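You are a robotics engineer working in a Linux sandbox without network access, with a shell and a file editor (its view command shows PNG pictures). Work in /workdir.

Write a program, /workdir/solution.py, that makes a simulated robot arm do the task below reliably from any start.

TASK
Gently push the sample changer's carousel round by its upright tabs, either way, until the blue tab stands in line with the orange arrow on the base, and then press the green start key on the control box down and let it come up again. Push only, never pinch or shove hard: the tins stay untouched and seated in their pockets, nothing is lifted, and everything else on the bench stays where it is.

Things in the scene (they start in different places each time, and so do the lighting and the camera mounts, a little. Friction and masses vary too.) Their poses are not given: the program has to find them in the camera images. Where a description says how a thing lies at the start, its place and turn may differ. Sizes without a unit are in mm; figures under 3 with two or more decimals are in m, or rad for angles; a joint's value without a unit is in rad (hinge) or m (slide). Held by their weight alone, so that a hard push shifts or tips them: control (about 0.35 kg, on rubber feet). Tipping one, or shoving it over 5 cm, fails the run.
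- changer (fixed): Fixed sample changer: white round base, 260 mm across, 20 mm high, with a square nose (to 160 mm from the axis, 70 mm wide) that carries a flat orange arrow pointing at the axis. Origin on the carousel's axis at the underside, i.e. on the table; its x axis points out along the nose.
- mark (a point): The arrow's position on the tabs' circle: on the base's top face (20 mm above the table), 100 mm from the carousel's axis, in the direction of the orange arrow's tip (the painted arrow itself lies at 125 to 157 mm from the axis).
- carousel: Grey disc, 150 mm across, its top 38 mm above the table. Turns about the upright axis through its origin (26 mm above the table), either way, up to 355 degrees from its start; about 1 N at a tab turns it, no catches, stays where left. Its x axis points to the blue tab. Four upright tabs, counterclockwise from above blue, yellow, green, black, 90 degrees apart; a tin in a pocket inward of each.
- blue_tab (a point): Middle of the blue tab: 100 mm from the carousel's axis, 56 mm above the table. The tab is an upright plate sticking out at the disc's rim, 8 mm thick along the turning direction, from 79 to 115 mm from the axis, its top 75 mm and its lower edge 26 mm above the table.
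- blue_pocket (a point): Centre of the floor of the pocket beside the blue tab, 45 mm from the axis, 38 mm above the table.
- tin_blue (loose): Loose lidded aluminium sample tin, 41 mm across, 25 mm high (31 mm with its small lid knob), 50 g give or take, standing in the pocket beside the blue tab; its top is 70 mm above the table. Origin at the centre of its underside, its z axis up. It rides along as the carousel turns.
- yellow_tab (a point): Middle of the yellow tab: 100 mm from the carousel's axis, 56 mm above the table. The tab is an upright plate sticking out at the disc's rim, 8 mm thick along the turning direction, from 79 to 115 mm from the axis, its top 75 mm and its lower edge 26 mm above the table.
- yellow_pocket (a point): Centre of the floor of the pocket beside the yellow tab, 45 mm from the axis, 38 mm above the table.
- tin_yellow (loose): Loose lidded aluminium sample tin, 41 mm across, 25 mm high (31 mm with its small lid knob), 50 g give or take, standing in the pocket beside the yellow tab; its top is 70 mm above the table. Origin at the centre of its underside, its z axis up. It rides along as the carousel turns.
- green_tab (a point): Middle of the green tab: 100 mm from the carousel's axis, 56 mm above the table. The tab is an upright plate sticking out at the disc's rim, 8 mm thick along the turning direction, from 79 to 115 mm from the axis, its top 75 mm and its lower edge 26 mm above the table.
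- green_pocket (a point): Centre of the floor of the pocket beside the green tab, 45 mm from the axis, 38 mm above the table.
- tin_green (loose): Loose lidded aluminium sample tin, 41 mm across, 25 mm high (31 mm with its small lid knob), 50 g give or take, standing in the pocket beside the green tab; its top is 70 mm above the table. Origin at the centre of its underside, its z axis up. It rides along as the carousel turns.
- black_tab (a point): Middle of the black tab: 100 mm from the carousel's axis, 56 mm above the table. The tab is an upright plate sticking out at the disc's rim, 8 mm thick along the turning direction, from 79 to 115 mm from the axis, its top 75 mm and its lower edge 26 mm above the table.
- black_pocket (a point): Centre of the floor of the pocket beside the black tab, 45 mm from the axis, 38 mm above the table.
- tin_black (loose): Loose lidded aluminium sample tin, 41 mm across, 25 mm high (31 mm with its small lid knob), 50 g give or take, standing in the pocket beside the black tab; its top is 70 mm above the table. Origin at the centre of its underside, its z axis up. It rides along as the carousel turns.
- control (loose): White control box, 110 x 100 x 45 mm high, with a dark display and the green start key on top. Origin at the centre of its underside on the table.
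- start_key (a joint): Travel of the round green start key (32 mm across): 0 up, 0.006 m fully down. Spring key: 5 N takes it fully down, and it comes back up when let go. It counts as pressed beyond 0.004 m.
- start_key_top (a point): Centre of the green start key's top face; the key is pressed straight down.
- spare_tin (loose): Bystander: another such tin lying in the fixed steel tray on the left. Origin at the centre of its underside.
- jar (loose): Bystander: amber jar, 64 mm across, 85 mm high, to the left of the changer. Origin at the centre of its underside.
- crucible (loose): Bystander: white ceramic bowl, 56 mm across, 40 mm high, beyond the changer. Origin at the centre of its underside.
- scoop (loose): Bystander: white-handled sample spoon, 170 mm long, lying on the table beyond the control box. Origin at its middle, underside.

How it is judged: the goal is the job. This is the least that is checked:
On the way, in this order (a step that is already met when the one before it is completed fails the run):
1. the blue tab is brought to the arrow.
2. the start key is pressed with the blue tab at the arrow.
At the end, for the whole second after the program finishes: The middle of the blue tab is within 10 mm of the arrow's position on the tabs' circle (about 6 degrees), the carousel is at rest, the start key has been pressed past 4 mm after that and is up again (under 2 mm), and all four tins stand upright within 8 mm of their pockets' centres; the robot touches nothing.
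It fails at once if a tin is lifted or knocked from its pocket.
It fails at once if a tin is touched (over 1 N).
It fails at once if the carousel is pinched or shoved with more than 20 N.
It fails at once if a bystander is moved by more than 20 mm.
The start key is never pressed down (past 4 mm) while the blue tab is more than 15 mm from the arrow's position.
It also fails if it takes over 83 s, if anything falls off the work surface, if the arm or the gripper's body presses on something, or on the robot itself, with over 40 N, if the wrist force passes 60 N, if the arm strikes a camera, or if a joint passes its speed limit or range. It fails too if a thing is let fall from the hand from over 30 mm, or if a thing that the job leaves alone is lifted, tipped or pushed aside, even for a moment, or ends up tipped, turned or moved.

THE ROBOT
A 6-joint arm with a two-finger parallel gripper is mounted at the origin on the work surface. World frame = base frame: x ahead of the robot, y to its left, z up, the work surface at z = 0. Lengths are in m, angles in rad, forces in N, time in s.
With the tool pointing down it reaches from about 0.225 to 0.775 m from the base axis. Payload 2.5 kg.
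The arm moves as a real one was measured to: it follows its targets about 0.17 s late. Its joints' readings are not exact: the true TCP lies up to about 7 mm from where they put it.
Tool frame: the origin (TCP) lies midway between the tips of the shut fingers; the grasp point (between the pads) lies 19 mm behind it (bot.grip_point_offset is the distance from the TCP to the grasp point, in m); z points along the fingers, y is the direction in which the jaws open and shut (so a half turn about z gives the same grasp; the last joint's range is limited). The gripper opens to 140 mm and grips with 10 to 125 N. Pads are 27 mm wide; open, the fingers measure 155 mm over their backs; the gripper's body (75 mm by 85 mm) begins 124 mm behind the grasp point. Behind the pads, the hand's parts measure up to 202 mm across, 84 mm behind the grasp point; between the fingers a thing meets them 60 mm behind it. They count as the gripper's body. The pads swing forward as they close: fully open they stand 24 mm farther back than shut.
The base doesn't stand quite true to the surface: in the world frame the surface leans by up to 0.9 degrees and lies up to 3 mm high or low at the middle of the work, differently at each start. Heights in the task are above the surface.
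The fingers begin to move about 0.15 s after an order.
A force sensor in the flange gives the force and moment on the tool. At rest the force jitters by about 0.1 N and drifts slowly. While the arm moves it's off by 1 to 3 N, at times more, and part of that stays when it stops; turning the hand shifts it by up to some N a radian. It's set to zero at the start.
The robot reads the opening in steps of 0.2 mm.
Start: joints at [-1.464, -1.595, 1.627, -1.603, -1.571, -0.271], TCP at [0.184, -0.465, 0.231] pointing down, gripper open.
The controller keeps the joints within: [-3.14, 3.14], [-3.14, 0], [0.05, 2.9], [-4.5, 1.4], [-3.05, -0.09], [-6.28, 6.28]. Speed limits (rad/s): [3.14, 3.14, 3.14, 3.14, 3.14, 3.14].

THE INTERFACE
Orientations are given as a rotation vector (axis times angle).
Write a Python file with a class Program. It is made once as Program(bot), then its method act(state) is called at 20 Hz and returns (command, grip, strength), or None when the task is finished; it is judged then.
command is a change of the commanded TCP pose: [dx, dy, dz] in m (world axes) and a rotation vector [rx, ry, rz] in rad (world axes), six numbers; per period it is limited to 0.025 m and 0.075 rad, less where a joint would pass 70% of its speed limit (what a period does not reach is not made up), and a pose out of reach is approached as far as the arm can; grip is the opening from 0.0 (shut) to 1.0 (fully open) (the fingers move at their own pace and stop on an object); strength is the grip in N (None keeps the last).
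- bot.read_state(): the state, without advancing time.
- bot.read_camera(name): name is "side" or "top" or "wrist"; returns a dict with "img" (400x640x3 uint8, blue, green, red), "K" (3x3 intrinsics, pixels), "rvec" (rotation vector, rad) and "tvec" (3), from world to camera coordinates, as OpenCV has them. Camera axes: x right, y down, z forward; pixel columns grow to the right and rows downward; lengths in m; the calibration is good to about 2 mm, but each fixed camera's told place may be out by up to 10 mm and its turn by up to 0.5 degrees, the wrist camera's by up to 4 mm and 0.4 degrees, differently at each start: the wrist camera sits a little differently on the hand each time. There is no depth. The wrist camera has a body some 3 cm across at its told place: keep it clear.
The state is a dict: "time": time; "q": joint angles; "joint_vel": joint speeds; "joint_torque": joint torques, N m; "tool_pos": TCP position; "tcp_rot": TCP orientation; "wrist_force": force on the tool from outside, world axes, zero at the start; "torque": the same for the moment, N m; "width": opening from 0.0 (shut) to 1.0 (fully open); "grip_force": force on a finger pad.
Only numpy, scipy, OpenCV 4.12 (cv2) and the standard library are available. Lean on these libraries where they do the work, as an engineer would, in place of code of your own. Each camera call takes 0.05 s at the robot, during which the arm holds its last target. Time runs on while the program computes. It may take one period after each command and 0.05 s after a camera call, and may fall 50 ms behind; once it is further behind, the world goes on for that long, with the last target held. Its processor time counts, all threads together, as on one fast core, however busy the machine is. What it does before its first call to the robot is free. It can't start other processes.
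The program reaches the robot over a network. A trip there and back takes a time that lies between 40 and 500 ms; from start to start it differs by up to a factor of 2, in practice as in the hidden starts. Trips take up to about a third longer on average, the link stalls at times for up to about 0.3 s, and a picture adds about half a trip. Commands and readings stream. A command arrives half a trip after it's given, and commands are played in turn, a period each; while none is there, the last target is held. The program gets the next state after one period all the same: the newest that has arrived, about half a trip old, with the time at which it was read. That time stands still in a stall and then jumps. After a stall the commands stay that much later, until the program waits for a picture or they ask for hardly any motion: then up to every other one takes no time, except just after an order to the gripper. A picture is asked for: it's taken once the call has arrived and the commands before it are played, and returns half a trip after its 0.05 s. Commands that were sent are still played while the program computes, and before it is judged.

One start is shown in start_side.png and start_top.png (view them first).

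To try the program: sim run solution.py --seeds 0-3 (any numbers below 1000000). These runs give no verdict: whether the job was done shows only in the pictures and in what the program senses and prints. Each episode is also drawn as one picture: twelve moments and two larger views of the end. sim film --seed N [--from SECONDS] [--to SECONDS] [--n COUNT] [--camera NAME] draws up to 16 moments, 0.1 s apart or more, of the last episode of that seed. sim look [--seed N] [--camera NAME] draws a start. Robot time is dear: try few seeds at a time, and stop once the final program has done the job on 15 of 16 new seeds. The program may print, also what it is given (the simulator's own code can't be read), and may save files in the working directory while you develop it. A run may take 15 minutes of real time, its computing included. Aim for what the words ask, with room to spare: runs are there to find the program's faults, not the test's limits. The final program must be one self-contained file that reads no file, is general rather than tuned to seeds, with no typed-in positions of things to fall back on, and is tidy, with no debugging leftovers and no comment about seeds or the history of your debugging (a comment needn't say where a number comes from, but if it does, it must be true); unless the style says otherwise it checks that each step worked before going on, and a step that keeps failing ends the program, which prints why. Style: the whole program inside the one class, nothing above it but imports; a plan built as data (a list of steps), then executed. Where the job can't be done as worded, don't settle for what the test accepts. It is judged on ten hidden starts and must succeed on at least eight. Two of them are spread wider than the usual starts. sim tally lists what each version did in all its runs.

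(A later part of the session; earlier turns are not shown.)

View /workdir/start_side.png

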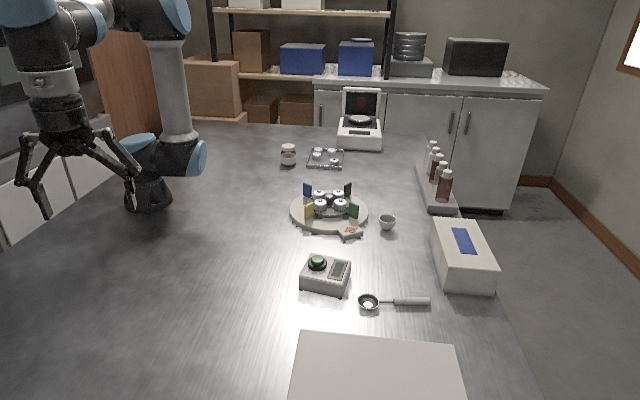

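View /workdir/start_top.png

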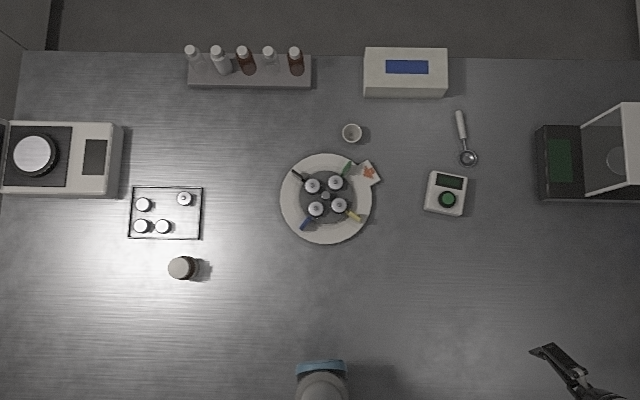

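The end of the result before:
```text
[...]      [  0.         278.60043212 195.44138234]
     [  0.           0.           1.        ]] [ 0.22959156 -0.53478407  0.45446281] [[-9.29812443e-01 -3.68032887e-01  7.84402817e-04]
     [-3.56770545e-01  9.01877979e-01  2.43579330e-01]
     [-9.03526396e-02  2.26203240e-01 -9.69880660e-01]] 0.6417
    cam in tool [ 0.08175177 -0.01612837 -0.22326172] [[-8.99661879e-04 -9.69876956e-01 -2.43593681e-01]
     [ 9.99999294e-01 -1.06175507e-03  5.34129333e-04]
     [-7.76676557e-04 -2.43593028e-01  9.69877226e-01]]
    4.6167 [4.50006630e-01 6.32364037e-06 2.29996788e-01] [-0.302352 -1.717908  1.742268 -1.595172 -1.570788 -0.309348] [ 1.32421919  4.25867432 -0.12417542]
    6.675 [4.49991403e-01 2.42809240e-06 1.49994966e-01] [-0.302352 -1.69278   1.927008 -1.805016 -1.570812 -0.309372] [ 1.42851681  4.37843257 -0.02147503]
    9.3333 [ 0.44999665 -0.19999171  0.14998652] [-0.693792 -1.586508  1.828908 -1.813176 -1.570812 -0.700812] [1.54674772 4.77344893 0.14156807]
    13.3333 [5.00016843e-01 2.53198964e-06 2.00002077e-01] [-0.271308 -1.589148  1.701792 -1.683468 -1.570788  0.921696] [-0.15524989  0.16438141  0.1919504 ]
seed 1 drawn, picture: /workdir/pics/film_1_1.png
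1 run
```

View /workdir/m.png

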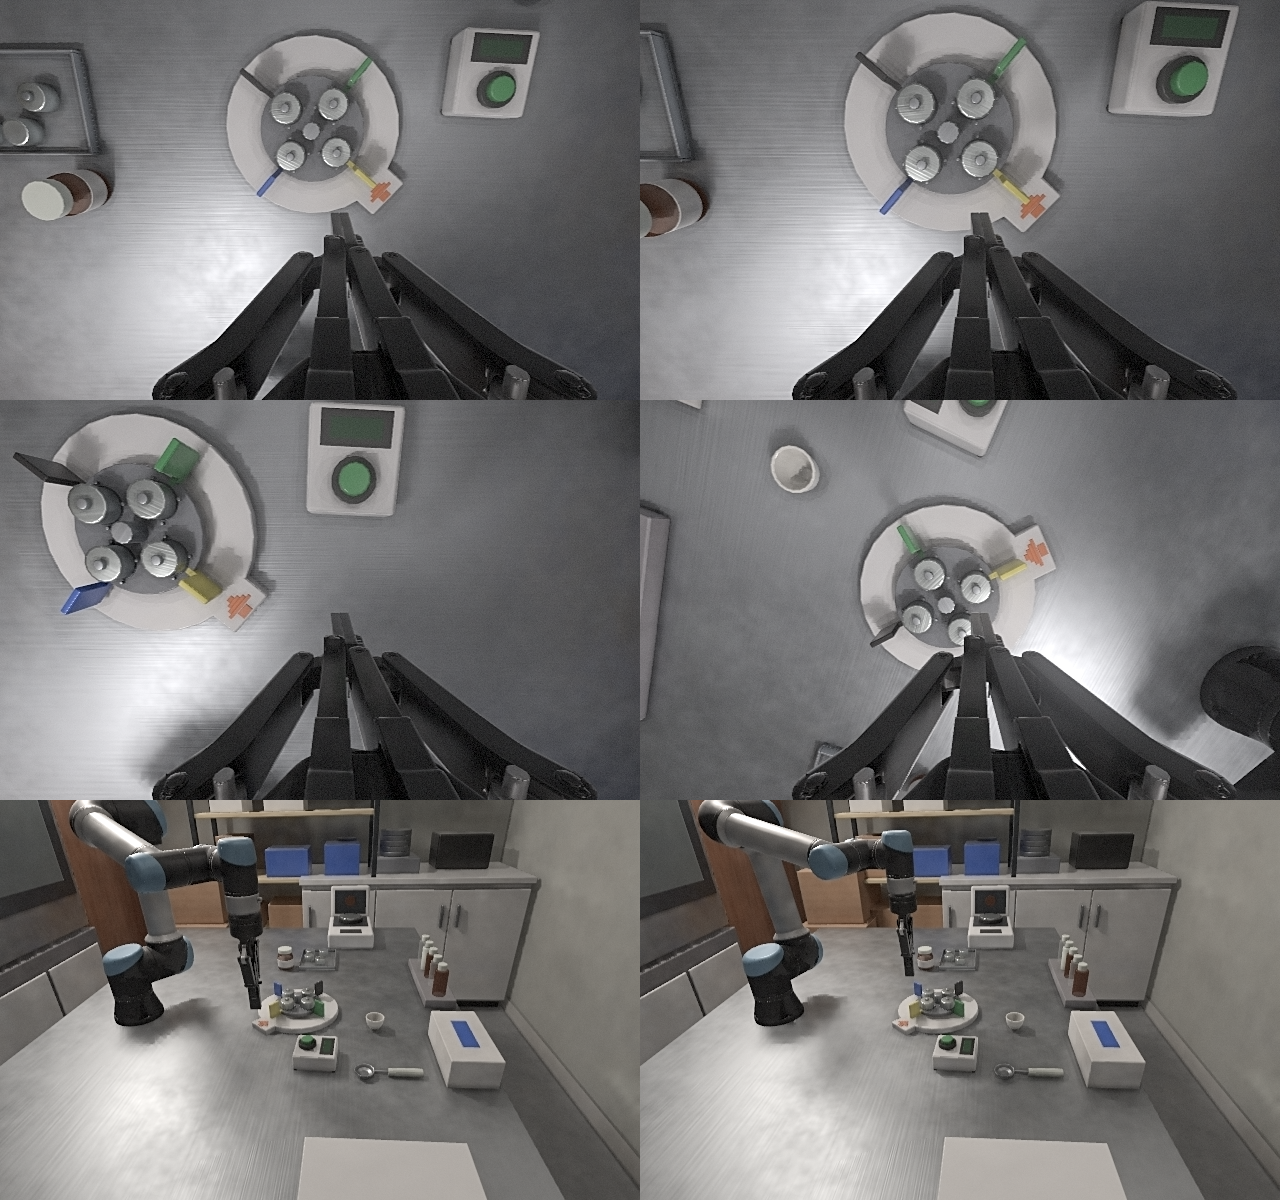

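```bash
cd /workdir; python3 -c "
import pickle,cv2,numpy as np
L=pickle.load(open('data/probe.pkl','rb'))
w=[c['img'] for n,c,s in L if n=='wrist']
z=lambda a:cv2.resize(a,(600,600),interpolation=cv2.INTER_CUBIC)
cv2.imwrite('m.png',np.vstack([np.hstack([z(w[0][175:275,0:100]),z(w[1][20:240,205:425])]),np.hstack([z(L[-4][1]['img'][160:280,230:350]),z(L[0][1]['img'][150:320,260:430])])]))"
```

View /workdir/m.png

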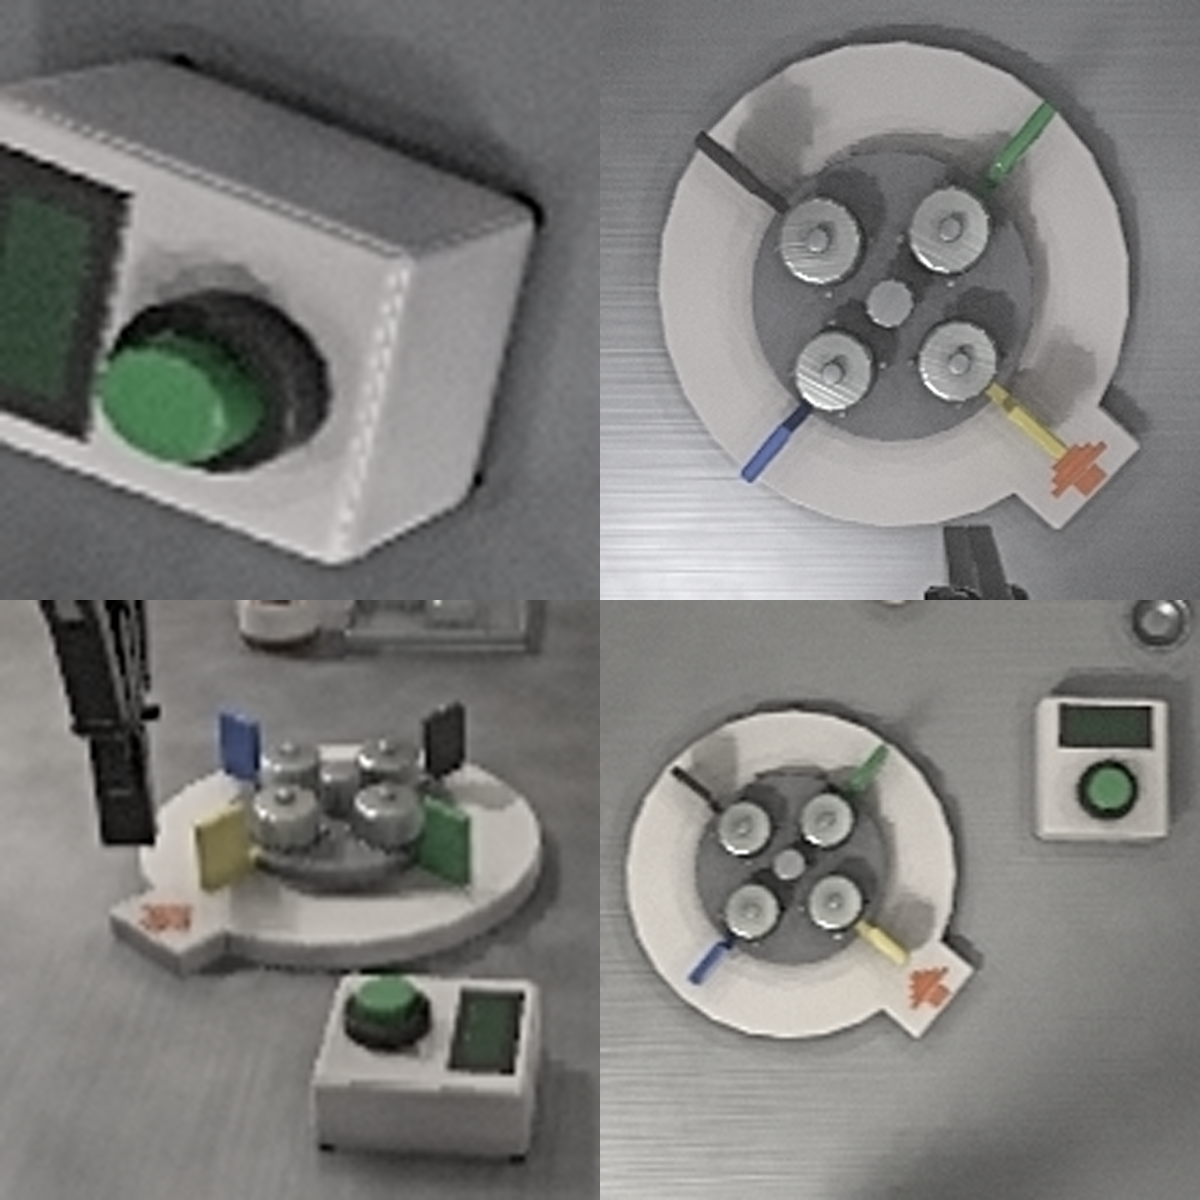

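```bash
cd /workdir; mkdir -p tops; time (for s in $(seq 10 57); do f=$(sim look --seed $s --camera top | awk '{print $2}'); mv $f tops/$s.png; done); python3 -c "
import cv2,numpy as np
im=[cv2.imread(f'tops/{s}.png')[100:310,200:520] for s in range(10,58)]
im=[cv2.resize(i,None,fx=.8,fy=.8,interpolation=cv2.INTER_AREA) for i in im]
cv2.imwrite('m.png',np.vstack([np.hstack(im[i:i+6]) for i in range(0,48,6)]))"
```

View /workdir/m.png

```text

real	1m7.308s
user	0m1.119s
sys	0m0.281s
```

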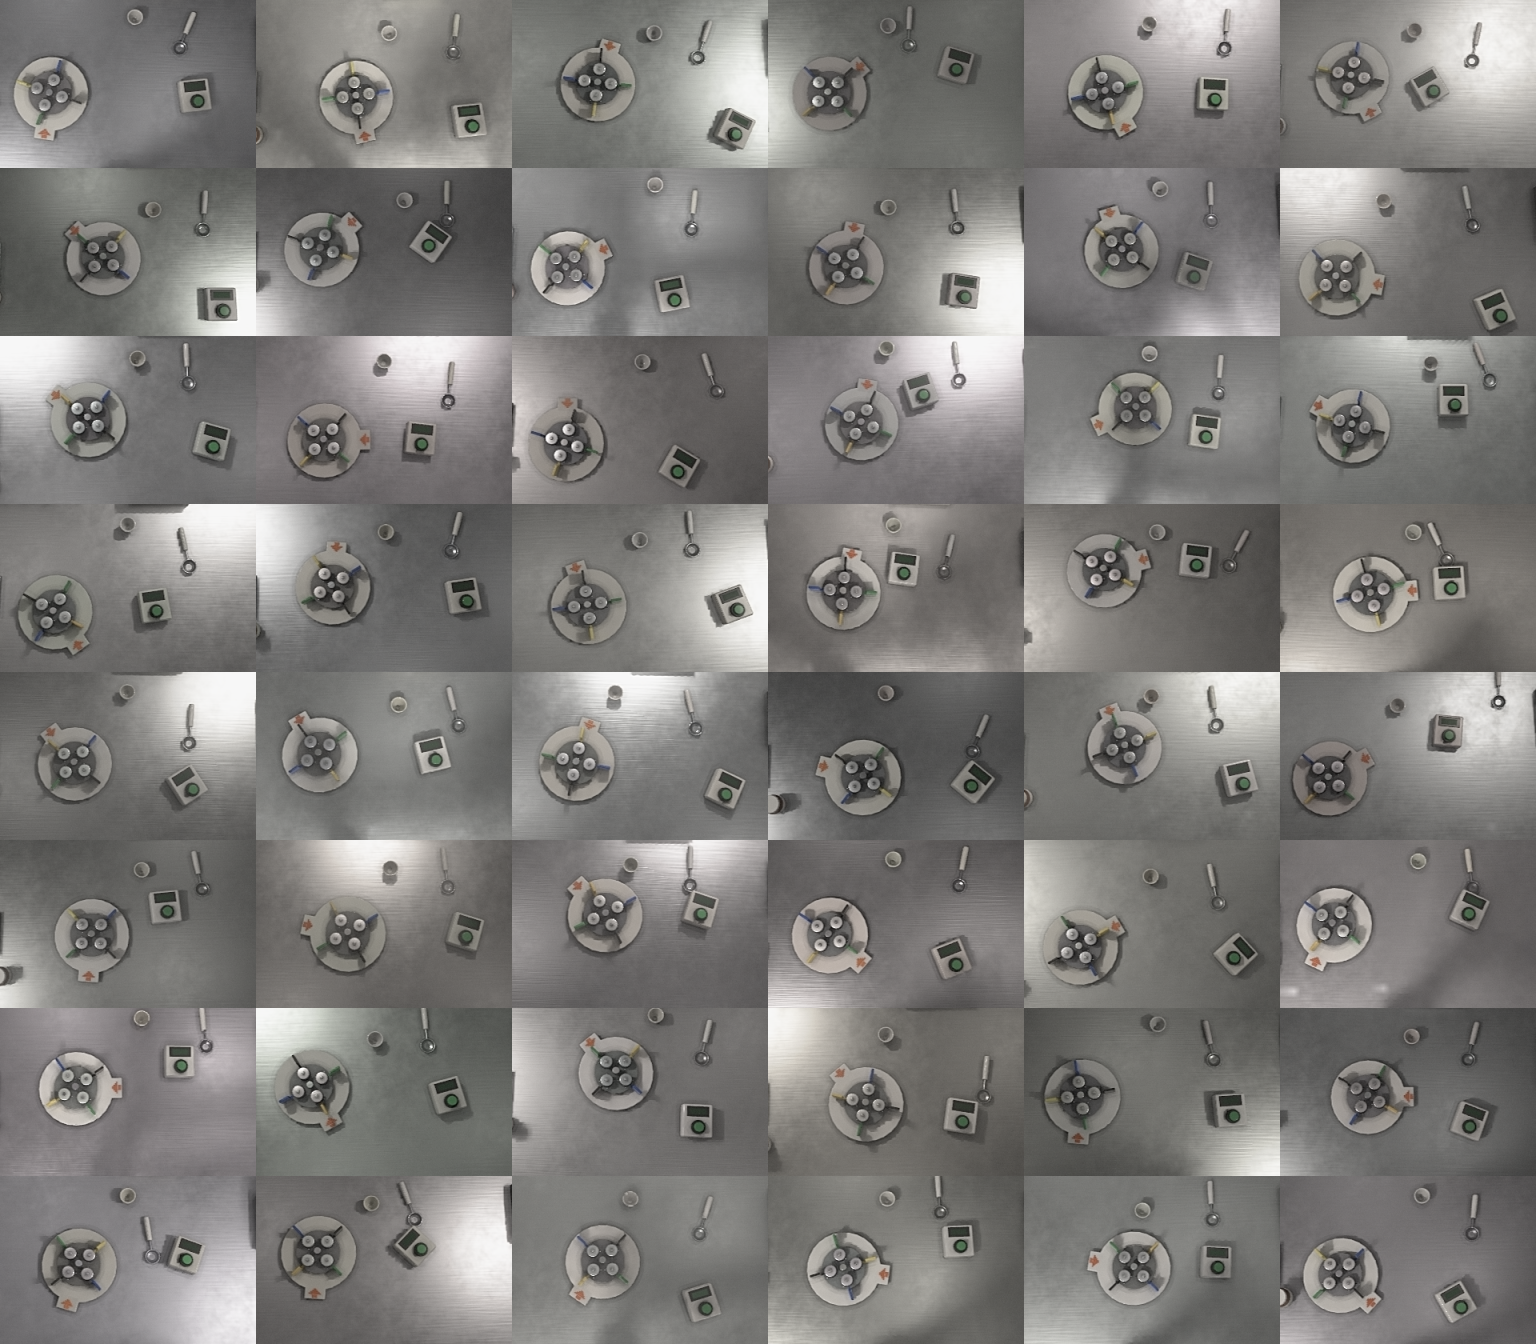

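```bash
cd /workdir; cat > solution.py <<'E'
from collections import deque

import cv2
import numpy as np
from scipy.spatial.transform import Rotation


class Program:
    """Turns the carousel's blue tab to the arrow, then presses the start key.

    The hand points straight down with its fingers shut, so a pose is
    (x, y, z, yaw), yaw being the heading of the tool's x axis: the side that
    carries the wrist camera. Steps are generators that yield one command per
    period and raise Program.Failed when their check does not hold.
    """

    class Failed(Exception):
        """A step did not work; it may be tried again."""

    class Blocked(Exception):
        """The hand met something that it should not have; no retry."""

    PERIOD = 0.05

    # Dimensions (m).
    BASE_RADIUS, BASE_TOP = 0.130, 0.020
    DISC_RADIUS = 0.075
    ARROW_RING = (0.120, 0.165)
    TAB_RING, TAB_RADIUS, TAB_HALF_THICKNESS = (0.070, 0.130), 0.100, 0.004
    TAB_SEEN_HEIGHT = 0.065
    KEY_RADIUS, KEY_TRAVEL = 0.016, 0.006
    KEY_ROUGH_HEIGHT = 0.065
    FINGER_THICKNESS = 0.0075
    HUES = {"orange": (0, 17), "yellow": (19, 38), "green": (48, 88), "blue": (100, 128)}

    # Motion (m, rad, s, N).
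    SURVEY_HEIGHT, TRAVEL_HEIGHT, PUSH_HEIGHT = 0.220, 0.120, 0.050
    PUSH_RADIUS = 0.104
    RUN_UP, BACK_OFF = 0.35, 0.15
    TRAVEL_SPEED, NEAR_SPEED, PUSH_SPEED, YAW_SPEED = 0.25, 0.07, 0.05, 1.0
    EASY_REACH = (0.33, 0.70)
    WRIST_RANGE = 5.6
    BLOCKED_FORCE = 10.0
    ALIGNED = 0.0025
    KEY_CLEARANCE = 0.012
    KEY_TOUCH_FORCE, KEY_BOTTOM_FORCE = 1.5, 7.0

    def __init__(self, bot):
        self.bot = bot
        self.state = bot.read_state()
        self.pose = self.measured_pose()
        self.forces = deque(maxlen=20)
        self.camera_offset = None
        self.centre = self.nose = self.blue = self.key = None
        self.track = None

        # Each step: its name, its action and the number of tries it gets.
        self.plan = [
            ("find the changer and the key", self.find_things, 3),
            ("measure the carousel", self.measure_carousel, 3),
            ("turn the blue tab to the arrow", self.turn_carousel, 4),
            ("measure the key", self.measure_key, 3),
            ("press the key", self.press_key, 2),
            ("check that the key is up", self.check_key_up, 2),
        ]
        self.commands = self.execute()

    def act(self, state):
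        self.state = state
        self.forces.append(np.array(state["wrist_force"]))
        command = next(self.commands, None)
        return None if command is None else (command, 0.0, 20.0)

    def execute(self):
        for name, action, tries in self.plan:
            for attempt in range(1, tries + 1):
                try:
                    yield from action()
                except (self.Failed, self.Blocked) as reason:
                    self.report(f"{name}, try {attempt}: {reason}")
                    yield from self.rise()
                    if attempt == tries or isinstance(reason, self.Blocked):
                        self.report(f"stopped, could not {name}: {reason}")
                        return
                else:
                    break
        self.report("done")

    def report(self, text):
        print(f"[{self.state['time']:5.1f} s] {text}")

    # ---------------------------------------------------------------- steps

    def find_things(self):
        """Get the rough places of axis, arrow and key from the top camera."""
        yield self.command(self.pose)
        wrist = self.picture("wrist")
        tool = Rotation.from_rotvec(self.state["tcp_rot"])
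        self.camera_offset = tool.inv().apply(wrist["position"] - self.state["tool_pos"])

        top = self.picture("top")
        self.centre = self.find_base(top)
        self.nose = self.find_arrow(top, self.centre)
        self.key = np.append(self.find_key(top), self.KEY_ROUGH_HEIGHT)

    def measure_carousel(self):
        """Look down the carousel's axis, where the tabs are seen edge on."""
        # With the nose to one side, neither fingers nor picture edge hide it.
        views = [self.camera_over(self.centre, self.SURVEY_HEIGHT, self.nose + side)
                 for side in (np.pi / 2, -np.pi / 2)]
        yield from self.travel(min(views, key=lambda view: self.effort([view])))
        shot = self.picture("wrist")
        self.centre, self.blue = self.fit_carousel(shot)
        self.nose = self.find_arrow(shot, self.centre)
        self.report(f"blue tab is {np.degrees(self.turn_left()):+.1f} degrees from the arrow")

    def turn_carousel(self):
        """Push one tab round by the angle that is left, then measure again."""
        if self.blue is None:
            yield from self.measure_carousel()
        if not self.aligned():
            turn = self.turn_left()
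            # Corrections carry on along the first push's own circle and angle,
            # so that the offsets of arm and camera drop out of them.
            if self.track is None:
                tabs = self.blue + np.arange(4) * np.pi / 2
                self.track = self.centre, min(
                    tabs, key=lambda tab: self.effort(self.push_arc(self.centre, tab, turn)))
            centre, tab = self.track
            self.track, self.blue = (centre, tab + turn), None
            yield from self.push(centre, tab, turn)
            yield from self.measure_carousel()
        if not self.aligned():
            raise self.Failed("the blue tab is not at the arrow yet")

    def measure_key(self):
        """Look straight down on the key for its place and its height."""
        views = [self.camera_over(self.key, self.TRAVEL_HEIGHT, self.pose[3] + turn)
                 for turn in np.arange(-4, 4) * np.pi / 4]
        self.key_view = min(views, key=lambda view: self.effort([view]))
        yield from self.travel(self.key_view)
        self.key = self.fit_key(self.picture("wrist"))

    def press_key(self):
        """Feel for the key, press it to its stop and let it up again."""
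        above = np.append(self.key + (0, 0, self.KEY_CLEARANCE), self.pose[3])
        yield from self.travel(np.array([*above[:2], self.TRAVEL_HEIGHT, above[3]]), settle=False)
        yield from self.follow([above], self.NEAR_SPEED, guarded=True)
        yield from self.settle(extra=6)
        zero = np.mean(list(self.forces)[-5:], axis=0)[2]
        floor = self.key[2] - self.KEY_CLEARANCE - self.KEY_TRAVEL
        touch = yield from self.creep_down(zero + self.KEY_TOUCH_FORCE, 0.002, floor)
        bottom = yield from self.creep_down(zero + self.KEY_BOTTOM_FORCE, 0.0008, floor)
        self.report(f"key pressed {1000 * (touch - bottom):.1f} mm past the first touch")
        yield from self.follow([above], 0.02)
        yield from self.rise()

    def check_key_up(self):
        """Seen from the same place, the key must stand as high as before."""
        yield from self.travel(self.key_view)
        sunk = self.key[2] - self.fit_key(self.picture("wrist"))[2]
        self.report(f"sunk {1000 * sunk:.1f}")
        if sunk > self.KEY_TRAVEL / 2:
            raise self.Failed(f"the key is still {1000 * sunk:.1f} mm down")

    # -------------------------------------------------------------- pushing

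    def turn_left(self):
        return self.wrap(self.nose - self.blue)

    def aligned(self):
        return abs(self.turn_left()) * self.TAB_RADIUS < self.ALIGNED

    def push_arc(self, centre, tab, turn):
        """Poses that keep a finger's back flat to the tab, from a run-up to the end."""
        way = np.sign(turn)
        angles = np.linspace(tab - way * self.RUN_UP, tab + turn, 60)
        return self.behind_tab(centre, angles, way)

    def behind_tab(self, centre, angles, way):
        gap = way * (self.FINGER_THICKNESS + self.TAB_HALF_THICKNESS)
        outward = np.column_stack([np.cos(angles), np.sin(angles)])
        forward = np.column_stack([-np.sin(angles), np.cos(angles)])
        places = centre + self.PUSH_RADIUS * outward - gap * forward
        return np.column_stack([places, np.full(len(angles), self.PUSH_HEIGHT), angles + np.pi])

    def push(self, centre, tab, turn):
        way = np.sign(turn)
        arc = self.unwind(self.push_arc(centre, tab, turn))
        back = self.behind_tab(centre, tab + turn - way * np.linspace(0, self.BACK_OFF, 4), way)
        back[:, 3] += arc[-1, 3] - back[0, 3]
        yield from self.travel(np.array([*arc[0, :2], self.TRAVEL_HEIGHT, arc[0, 3]]))
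        yield from self.follow(arc[:1], self.NEAR_SPEED, guarded=True)
        yield from self.follow(arc, self.PUSH_SPEED, guarded=True)
        for _ in range(6):
            yield self.command(self.pose)
        yield from self.follow(back, self.PUSH_SPEED)
        yield from self.rise()

    def creep_down(self, force, lead, floor):
        """Go down until the upward force is reached; return the height there.

        The target is never more than `lead` below the last height that was
        read, which bounds the overshoot however late the readings are.
        """
        while self.forces[-1][2] < force:
            height = self.state["tool_pos"][2]
            if height < floor:
                raise self.Failed("the key was not felt where it was seen")
            target = self.pose.copy()
            target[2] = np.clip(height - lead, target[2] - 0.0003, target[2])
            yield self.command(target)
        return self.state["tool_pos"][2]

    # --------------------------------------------------------------- motion

    @staticmethod
    def wrap(angle):
        return (angle + np.pi) % (2 * np.pi) - np.pi

    def measured_pose(self):
        x_axis = Rotation.from_rotvec(self.state["tcp_rot"]).apply([1, 0, 0])
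        return np.append(self.state["tool_pos"], np.arctan2(x_axis[1], x_axis[0]))

    def command(self, target):
        dx, dy, dz, dyaw = target - self.pose
        self.pose = np.array(target, float)
        return np.array([dx, dy, dz, 0.0, 0.0, dyaw])

    def camera_over(self, point, height, yaw):
        """The pose that puts the wrist camera straight above a point."""
        offset = Rotation.from_euler("xz", [np.pi, yaw]).apply(self.camera_offset)
        return np.array([*(point[:2] - offset[:2]), height, yaw])

    def unwind(self, path):
        """Shift a path's yaws by whole turns: the least that the last joint allows."""
        path = np.array(path, float)
        bearing = np.arctan2(path[:, 1], path[:, 0])
        nearest = self.pose[3] + self.wrap(path[0, 3] - self.pose[3]) - path[0, 3]
        for shift in nearest + 2 * np.pi * np.array([0, -1, 1]):
            if np.abs(bearing - path[:, 3] - shift).max() < self.WRIST_RANGE:
                break
        path[:, 3] += shift
        return path

    def effort(self, path):
        """Cost of a path: the turn of the hand to start it, plus awkward reach."""
        path = self.unwind(path)
        reach = np.hypot(path[:, 0], path[:, 1])
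        awkward = np.abs(reach - np.clip(reach, *self.EASY_REACH)).max()
        return abs(path[0, 3] - self.pose[3]) + 100 * awkward

    def follow(self, path, speed, guarded=False):
        """Run through the poses at a mean speed, starting and ending smoothly."""
        path = np.vstack([self.pose, path])
        legs = np.diff(path, axis=0)
        times = np.maximum(np.linalg.norm(legs[:, :3], axis=1) / speed,
                           np.abs(legs[:, 3]) / self.YAW_SPEED)
        times = np.append(0, np.cumsum(times))
        if times[-1] < 1e-6:
            return
        count = int(times[-1] / self.PERIOD) + 6
        ramp = np.minimum(np.arange(1, count + 1), np.arange(count, 0, -1))
        pace = np.minimum(ramp, 8)
        for moment in times[-1] * np.cumsum(pace) / pace.sum():
            # The sensor's zero wanders as the hand turns: judge the last second's change.
            jump = np.linalg.norm(self.forces[-1] - self.forces[0])
            if guarded and jump > self.BLOCKED_FORCE:
                raise self.Blocked(f"the hand met {jump:.0f} N of resistance")
            yield self.command(np.array([np.interp(moment, times, axis) for axis in path.T]))

    def settle(self, extra=0):
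        """Wait until the arm reports that it is at its target."""
        for _ in range(60):
            miss = self.measured_pose() - self.pose
            if np.linalg.norm(miss[:3]) < 0.0005 and abs(self.wrap(miss[3])) < 0.003:
                break
            yield self.command(self.pose)
        else:
            self.pose += np.append(miss[:3], self.wrap(miss[3]))
            raise self.Failed("the arm did not reach its target")
        for _ in range(extra):
            yield self.command(self.pose)

    def travel(self, target, settle=True):
        yield from self.follow(self.unwind([target]), self.TRAVEL_SPEED)
        if settle:
            yield from self.settle()

    def rise(self):
        target = self.pose.copy()
        target[2] = max(target[2], self.TRAVEL_HEIGHT)
        yield from self.follow([target], 2 * self.NEAR_SPEED)

    # --------------------------------------------------------------- vision

    def picture(self, name):
        """A white-balanced picture, its projection matrix and the camera's place."""
        shot = self.bot.read_camera(name)
        rotation = Rotation.from_rotvec(np.ravel(shot["rvec"])).as_matrix()
        shift = np.ravel(shot["tvec"])
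        grey = np.median(shot["img"][::4, ::4].reshape(-1, 3), axis=0)
        return {"image": cv2.transform(shot["img"], np.diag(grey.mean() / grey)),
                "projection": shot["K"] @ np.column_stack([rotation, shift]),
                "position": -rotation.T @ shift}

    @staticmethod
    def plan_view(shot, middle, height, half_size, step):
        """Resample a level square about `middle`; return it and its pixels' (x, y)."""
        count = 2 * round(half_size / step) + 1
        corner = np.asarray(middle[:2]) - step * (count // 2)
        to_world = np.array([[0, step, corner[0]], [step, 0, corner[1]], [0, 0, height], [0, 0, 1]])
        view = cv2.warpPerspective(shot["image"], shot["projection"] @ to_world, (count, count),
                                   flags=cv2.INTER_LINEAR | cv2.WARP_INVERSE_MAP,
                                   borderMode=cv2.BORDER_REPLICATE)
        return view, corner + step * np.dstack(np.indices((count, count)))

    def tint(self, view, colour):
        """The chroma of the pixels that have this colour's hue, zero elsewhere."""
        hue, saturation, value = cv2.split(cv2.cvtColor(view, cv2.COLOR_BGR2HSV))
        low, high = self.HUES[colour]
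        return ((hue >= low) & (hue <= high)) * saturation.astype(np.float32) * value / 255

    def find_patch(self, shot, colour, middle, height, ring):
        """Centroid and area of the strongest patch of a colour in a ring about `middle`."""
        step = 0.001
        view, places = self.plan_view(shot, middle, height, ring[1], step)
        radius = np.linalg.norm(places - middle[:2], axis=2)
        tint = self.tint(view, colour) * ((radius >= ring[0]) & (radius <= ring[1]))
        smooth = cv2.GaussianBlur(tint, (0, 0), 2.5)
        peak = np.unravel_index(smooth.argmax(), smooth.shape)
        if smooth[peak] < 12:
            raise self.Failed(f"nothing {colour} is to be seen where it should be")
        _, labels = cv2.connectedComponents(np.uint8(smooth > 0.3 * smooth[peak]))
        patch = labels == labels[peak]
        weight = np.minimum(tint[patch] / np.median(tint[smooth > 0.8 * smooth[peak]]), 1)
        return np.average(places[patch], axis=0, weights=weight), weight.sum() * step ** 2

    def bench_view(self, shot, height):
        """Plan view of all that the arm reaches in front of it, at 3 mm a pixel."""
        view, places = self.plan_view(shot, (0.4, 0.0), height, 0.6, 0.003)
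        reach = np.linalg.norm(places, axis=2)
        return view, places, (reach > 0.225) & (reach < 0.775) & (places[..., 0] > 0)

    def find_base(self, shot):
        """The point about which edges run round the base's and the disc's rims."""
        view, places, reachable = self.bench_view(shot, self.BASE_TOP)
        grey = cv2.cvtColor(view, cv2.COLOR_BGR2GRAY).astype(np.float32)
        grey = cv2.GaussianBlur(grey, (0, 0), 1.0)
        slope = cv2.Sobel(grey, -1, 1, 0) + 1j * cv2.Sobel(grey, -1, 0, 1)
        # Squaring makes an edge count alike whichever side is the brighter.
        edges = slope ** 2 / (np.abs(slope) ** 2 + 15 ** 2)
        rows, columns = 0.003 * np.mgrid[-48:49, -48:49]
        spoke = columns + 1j * rows
        rims = sum(np.abs(np.abs(spoke) - radius) < 0.003
                   for radius in (self.BASE_RADIUS, self.DISC_RADIUS))
        kernel = rims * np.exp(2j * np.angle(spoke)) / rims.sum()
        score = reachable * (cv2.filter2D(edges.real, -1, kernel.real)
                             + cv2.filter2D(edges.imag, -1, kernel.imag))
        self.dbg = score
        if score.max() < 0.25:
            raise self.Failed("the changer's base is not to be seen")
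        return places[np.unravel_index(score.argmax(), score.shape)]

    def find_key(self, shot):
        """The key-sized green spot away from the changer with no green about it."""
        view, places, reachable = self.bench_view(shot, self.KEY_ROUGH_HEIGHT)
        green = cv2.GaussianBlur(self.tint(view, "green"), (0, 0), 2.0)
        radius = 0.003 * np.hypot(*np.mgrid[-10:11, -10:11])
        around = cv2.dilate(green, np.uint8(np.abs(radius - 1.5 * self.KEY_RADIUS) < 0.002))
        apart = np.linalg.norm(places - self.centre, axis=2) > self.BASE_RADIUS + 0.02
        score = (green - around) * (reachable & apart)
        self.dbg = score
        if score.max() < 8:
            raise self.Failed("the start key is not to be seen")
        return places[np.unravel_index(score.argmax(), score.shape)]

    def find_arrow(self, shot, centre):
        """The arrow's heading from the axis."""
        arrow, _ = self.find_patch(shot, "orange", centre, self.BASE_TOP, self.ARROW_RING)
        return np.arctan2(*(arrow - centre)[::-1])

    def fit_carousel(self, shot):
        """The axis and the blue tab's heading, from the three coloured tabs."""
        blue, yellow, green = (
            self.find_patch(shot, colour, self.centre, self.TAB_SEEN_HEIGHT, self.TAB_RING)[0]
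            for colour in ("blue", "yellow", "green"))
        # Blue and green face each other across the axis; yellow is square to them.
        along = (blue - green) / np.linalg.norm(blue - green)
        centre = green + along * np.dot(yellow - green, along)
        radii = np.array([np.dot(blue - centre, along), np.dot(centre - green, along),
                          np.dot(yellow - centre, (-along[1], along[0]))])
        self.dbg = radii
        if np.abs(radii - self.TAB_RADIUS).max() > 0.015:
            raise self.Failed("the coloured patches do not lie as the tabs do")
        return centre, np.arctan2(along[1], along[0])

    def fit_key(self, shot):
        """The middle of the key's top; its apparent size gives its distance."""
        place, area = self.find_patch(shot, "green", self.key, self.key[2], (0, 0.04))
        scale = self.KEY_RADIUS / np.sqrt(area / np.pi)
        if abs(scale - 1) > 0.12:
            raise self.Failed("the green patch is not of the key's size")
        camera = shot["position"]
        return camera + scale * (np.append(place, self.key[2]) - camera)
E
cat > toptest.py <<'E'
import pickle,cv2,numpy as np,glob,time
from solution import Program
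L=pickle.load(open('data/probe.pkl','rb'))
class Bot:
    def read_state(s): return L[0][2]
    def read_camera(s,n): return s.c
b=Bot(); P=Program(b)
def second(sc):
    p=np.unravel_index(sc.argmax(),sc.shape); s=sc.copy(); s[max(0,p[0]-8):p[0]+9,max(0,p[1]-8):p[1]+9]=0; return f'{sc.max():.2f}/{s.max():.2f}'
if __name__=='__main__':
  out=[]
  for f in sorted(glob.glob('tops/*.png')):
    b.c=dict(L[0][1],img=cv2.imread(f)); t=time.time(); s=P.picture('top')
    P.centre=P.find_base(s); a=second(P.dbg); n=P.find_arrow(s,P.centre); k=P.find_key(s)
    print(f,P.centre.round(3),a,round(np.degrees(n)),k.round(3),second(P.dbg),round(time.time()-t,3))
    im=b.c['img'].copy()
    for p in ([*P.centre,.02],[*(P.centre+.141*np.array([np.cos(n),np.sin(n)])),.02],[*k,.065]):
        u=s['projection']@np.r_[p,1]; cv2.circle(im,tuple(int(round(x)) for x in u[:2]/u[2]),3,(255,0,255),-1)
    out.append(cv2.resize(im[100:310,200:520],None,fx=.8,fy=.8,interpolation=cv2.INTER_AREA))
  cv2.imwrite('m.png',np.vstack([np.hstack(out[i:i+6]) for i in range(0,48,6)]))
  W=[c for n,c,s in L if n=='wrist']
  b.c=L[0][1]; s=P.picture('top'); P.centre=P.find_base(s); P.key=np.r_[P.find_key(s),.065]; print(P.centre,P.key)
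  for c in W[1:3]:
    b.c=c; s=P.picture('w'); ce,bl=P.fit_carousel(s); print(ce,bl,P.find_arrow(s,ce),P.dbg,s['position'])
  b.c=W[3]; print(P.fit_key(P.picture('w')))
E
python3 toptest.py
```

View /workdir/m.png

```text
tops/10.png [0.547 0.183] 0.74/0.31 171 [ 0.502 -0.315] 20.53/2.77 0.035
tops/11.png [0.535 0.015] 0.74/0.34 -168 [ 0.418 -0.372] 27.82/4.73 0.028
tops/12.png [0.577 0.06 ] 0.76/0.27 -18 [ 0.391 -0.393] 21.40/2.94 0.027
tops/13.png [0.544 0.147] 0.63/0.40 -50 [ 0.61  -0.291] 17.30/1.51 0.028
tops/14.png [0.547 0.075] 0.72/0.28 -152 [ 0.511 -0.294] 29.51/3.43 0.027
tops/15.png [0.601 0.111] 0.64/0.27 -152 [ 0.541 -0.168] 16.31/1.85 0.027
tops/16.png [0.553 0.   ] 0.69/0.29 44 [ 0.364 -0.39 ] 13.71/3.09 0.028
tops/17.png [0.589 0.132] 0.74/0.29 -50 [ 0.583 -0.237] 24.15/1.91 0.026
tops/18.png [0.523 0.165] 0.76/0.34 -64 [ 0.403 -0.195] 30.49/5.58 0.027
tops/19.png [0.523 0.087] 0.69/0.28 -12 [ 0.412 -0.306] 19.04/3.23 0.026
tops/20.png [0.58  0.018] 0.71/0.26 17 [ 0.481 -0.222] 13.53/1.84 0.027
tops/21.png [0.49  0.162] 0.62/0.25 -101 [ 0.349 -0.381] 20.39/3.05 0.027
tops/22.png [0.577 0.051] 0.64/0.33 52 [ 0.469 -0.366] 25.71/2.63 0.027
tops/23.png [0.505 0.126] 0.64/0.27 -90 [ 0.481 -0.207] 27.66/3.89 0.027
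tops/24.png [0.496 0.174] 0.65/0.29 -3 [ 0.391 -0.204] 26.91/2.53 0.028
tops/25.png [0.562 0.036] 0.64/0.29 -10 [ 0.649 -0.18 ] 20.04/2.25 0.028
tops/26.png [ 0.616 -0.03 ] 0.74/0.31 114 [ 0.505 -0.264] 27.84/2.72 0.029
tops/27.png [0.556 0.105] 0.66/0.28 59 [ 0.613 -0.246] 21.85/3.85 0.028
tops/28.png [0.499 0.171] 0.65/0.28 -146 [ 0.487 -0.177] 22.02/2.90 0.028
tops/29.png [0.583 0.093] 0.61/0.29 -6 [ 0.514 -0.36 ] 20.90/2.71 0.027
tops/30.png [0.514 0.093] 0.77/0.28 18 [ 0.487 -0.408] 16.57/2.12 0.03
tops/31.png [0.559 0.096] 0.74/0.29 -12 [ 0.616 -0.114] 25.98/4.23 0.029
tops/32.png [0.64  0.078] 0.67/0.33 -76 [ 0.64 -0.24] 25.44/2.92 0.029
tops/33.png [0.556 0.042] 0.74/0.30 -87 [ 0.562 -0.231] 30.63/3.21 0.029
tops/34.png [0.55  0.099] 0.73/0.27 37 [ 0.448 -0.297] 20.65/1.59 0.029
tops/35.png [0.583 0.138] 0.79/0.34 30 [ 0.55  -0.258] 23.47/2.50 0.032
tops/36.png [0.553 0.135] 0.70/0.27 -19 [ 0.433 -0.363] 24.30/2.20 0.028
tops/37.png [0.502 0.027] 0.76/0.27 75 [ 0.46 -0.33] 20.24/2.26 0.028
tops/38.png [0.607 0.009] 0.73/0.28 21 [ 0.466 -0.387] 24.10/2.45 0.028
tops/39.png [0.499 0.192] 0.70/0.28 -63 [ 0.631 -0.225] 15.45/3.35 0.029
tops/40.png [0.535 0.039] 0.73/0.26 174 [ 0.607 -0.219] 19.11/2.90 0.027
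tops/41.png [0.541 0.039] 0.59/0.23 77 [ 0.517 -0.36 ] 16.33/1.99 0.027
tops/42.png [0.607 0.033] 0.71/0.31 42 [ 0.595 -0.291] 26.39/2.14 0.026
tops/43.png [0.538 0.147] 0.75/0.26 -131 [ 0.427 -0.279] 23.53/2.29 0.027
tops/44.png [0.499 0.165] 0.57/0.36 -61 [ 0.448 -0.351] 21.87/2.43 0.027
tops/45.png [0.577 0.171] 0.75/0.30 154 [ 0.598 -0.291] 24.79/3.10 0.027
tops/46.png [0.592 0.093] 0.77/0.28 -92 [ 0.652 -0.27 ] 28.37/3.70 0.028
tops/47.png [0.601 0.168] 0.59/0.28 -152 [ 0.532 -0.309] 23.17/2.74 0.026
tops/48.png [ 0.643 -0.006] 0.72/0.30 39 [ 0.445 -0.273] 22.70/2.54 0.027
tops/49.png [0.532 0.018] 0.72/0.31 39 [ 0.463 -0.303] 21.13/2.04 0.027
tops/50.png [0.562 0.156] 0.71/0.30 174 [ 0.478 -0.354] 20.89/2.29 0.026
tops/51.png [0.559 0.054] 0.73/0.35 -91 [ 0.445 -0.285] 19.97/2.77 0.028
tops/52.png [0.559 0.084] 0.71/0.26 163 [ 0.562 -0.282] 32.81/2.80 0.028
tops/53.png [0.604 0.144] 0.67/0.26 176 [ 0.601 -0.21 ] 23.42/2.93 0.027
tops/54.png [0.571 0.045] 0.79/0.28 146 [ 0.4   -0.297] 19.72/3.22 0.027
tops/55.png [0.547 0.096] 0.72/0.29 -100 [ 0.61  -0.306] 25.34/2.75 0.027
tops/56.png [ 0.55  -0.024] 0.72/0.28 81 [ 0.535 -0.306] 17.65/3.20 0.028
tops/57.png [0.526 0.15 ] 0.75/0.30 -133 [ 0.406 -0.252] 24.80/2.70 0.028
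[0.514 0.042] [ 0.568 -0.204  0.065]
[0.52473246 0.03208797] 2.441890796871155 -2.292936227978192 [0.10160416 0.09592339 0.09447873] [0.53163806 0.01670488 0.45326109]
[0.52467042 0.03235596] 2.4411485738467738 -2.292614965617937 [0.10248503 0.09581025 0.09533674] [0.53163852 0.0167056  0.37326324]
[ 0.57949156 -0.21665748  0.060088  ]
```

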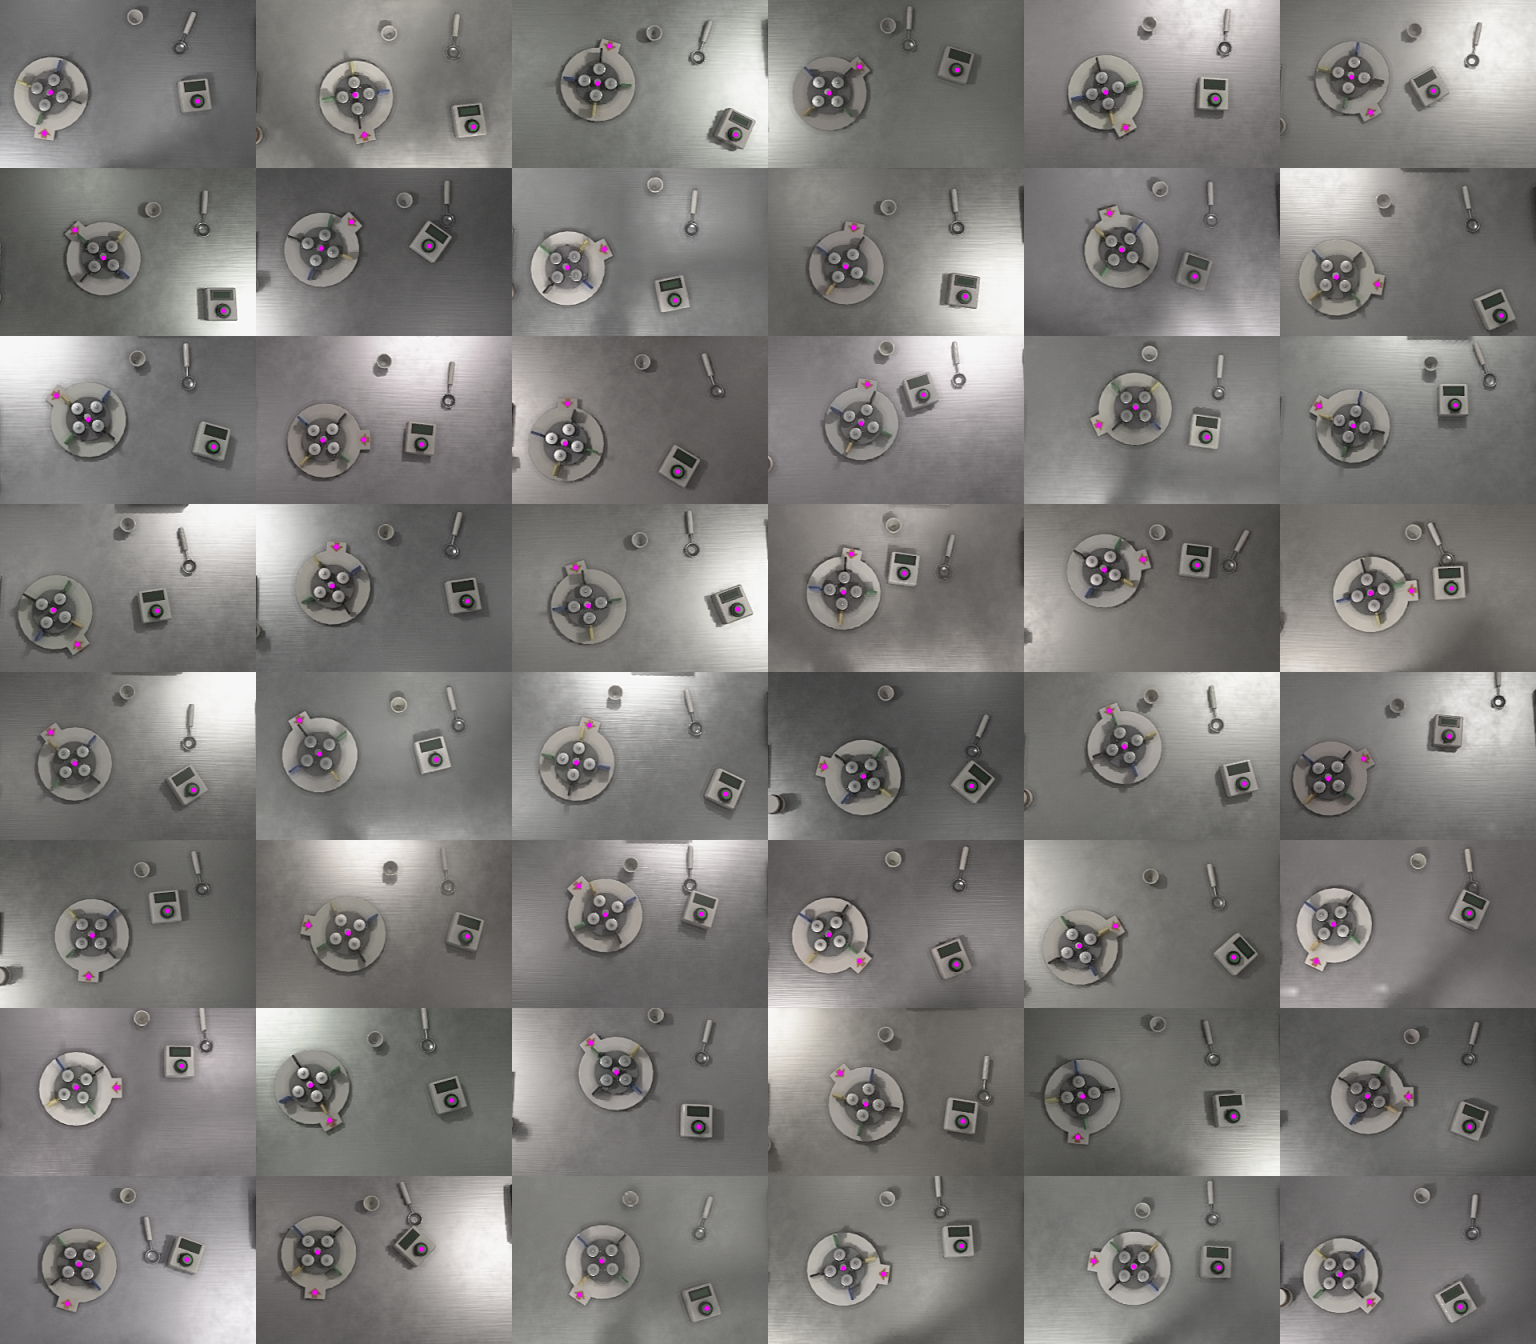

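```bash
cd /workdir; sed -i 's/(0.070, 0.130), 0.100/(0.050, 0.150), 0.100/; s/(0, 0.04))/(0, 0.05))/' solution.py
cat > tail.py <<'E'

import pickle, os, time as _t
_Base=Program
class _Bot:
    def __init__(s,b): s.b=b; s.pics=[]
    def read_state(s): return s.b.read_state()
    def read_camera(s,n):
        c=s.b.read_camera(n); s.pics.append((n,c,s.p.state)); return c
class Program(_Base):
    def __init__(s,bot):
        b=_Bot(bot); b.p=s; _Base.__init__(s,b); s.log=[]; s.msg=[]
    def report(s,t): s.msg.append((s.state['time'],t)); _Base.report(s,t)
    def act(s,st):
        r=_Base.act(s,st); s.log.append((st,s.pose.copy()))
        if r is None:
            f=f'/workdir/data/run_{int(_t.time()*1000)%10**9}.pkl'; print(f,'key',s.key,'centre',s.centre)
            pickle.dump(dict(log=s.log,pics=s.bot.pics,msg=s.msg,key=s.key,centre=s.centre),open(f,'wb'))
        return r
E
cat solution.py tail.py > dev.py; sim run dev.py --seeds 1-2; python3 -c "import matplotlib"
```

```text
seed 1: ran (24.07 s)
  peaks (forces smoothed over 0.04 s; joint_speed as a share of its limit): {'wrist_N': 20.86, 'joint_speed': 0.39}
  printed:
    [  3.8 s] blue tab is +88.8 degrees from the arrow
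    [ 14.6 s] blue tab is +0.6 degrees from the arrow
    [ 20.2 s] key pressed 0.1 mm past the first touch
    [ 22.4 s] sunk 2.7
    [ 22.4 s] done
    /workdir/data/run_213217500.pkl key [ 0.58106273 -0.21482443  0.05504333] centre [0.52721416 0.03322631]
seed 2: ran (33.71 s)
  peaks (forces smoothed over 0.04 s; joint_speed as a share of its limit): {'wrist_N': 19.05, 'joint_speed': 0.33}
  printed:
    [  4.6 s] blue tab is +156.1 degrees from the arrow
    [ 17.0 s] blue tab is +1.7 degrees from the arrow
    [ 17.0 s] turn the blue tab to the arrow, try 1: the blue tab is not at the arrow yet
    [ 23.7 s] blue tab is -0.2 degrees from the arrow
    [ 29.7 s] key pressed 0.1 mm past the first touch
    [ 32.0 s] sunk 0.3
    [ 32.0 s] done
    /workdir/data/run_213220300.pkl key [ 0.63386996 -0.16145727  0.05310192] centre [0.49770141 0.1580198 ]
seed 1 drawn, picture: /workdir/pics/film_3_1.png
seed 2 drawn, picture: /workdir/pics/film_3_2.png
2 run
Traceback (most recent call last):
  File "<string>", line 1, in <module>
    import matplotlib
ModuleNotFoundError: No module named 'matplotlib'
```

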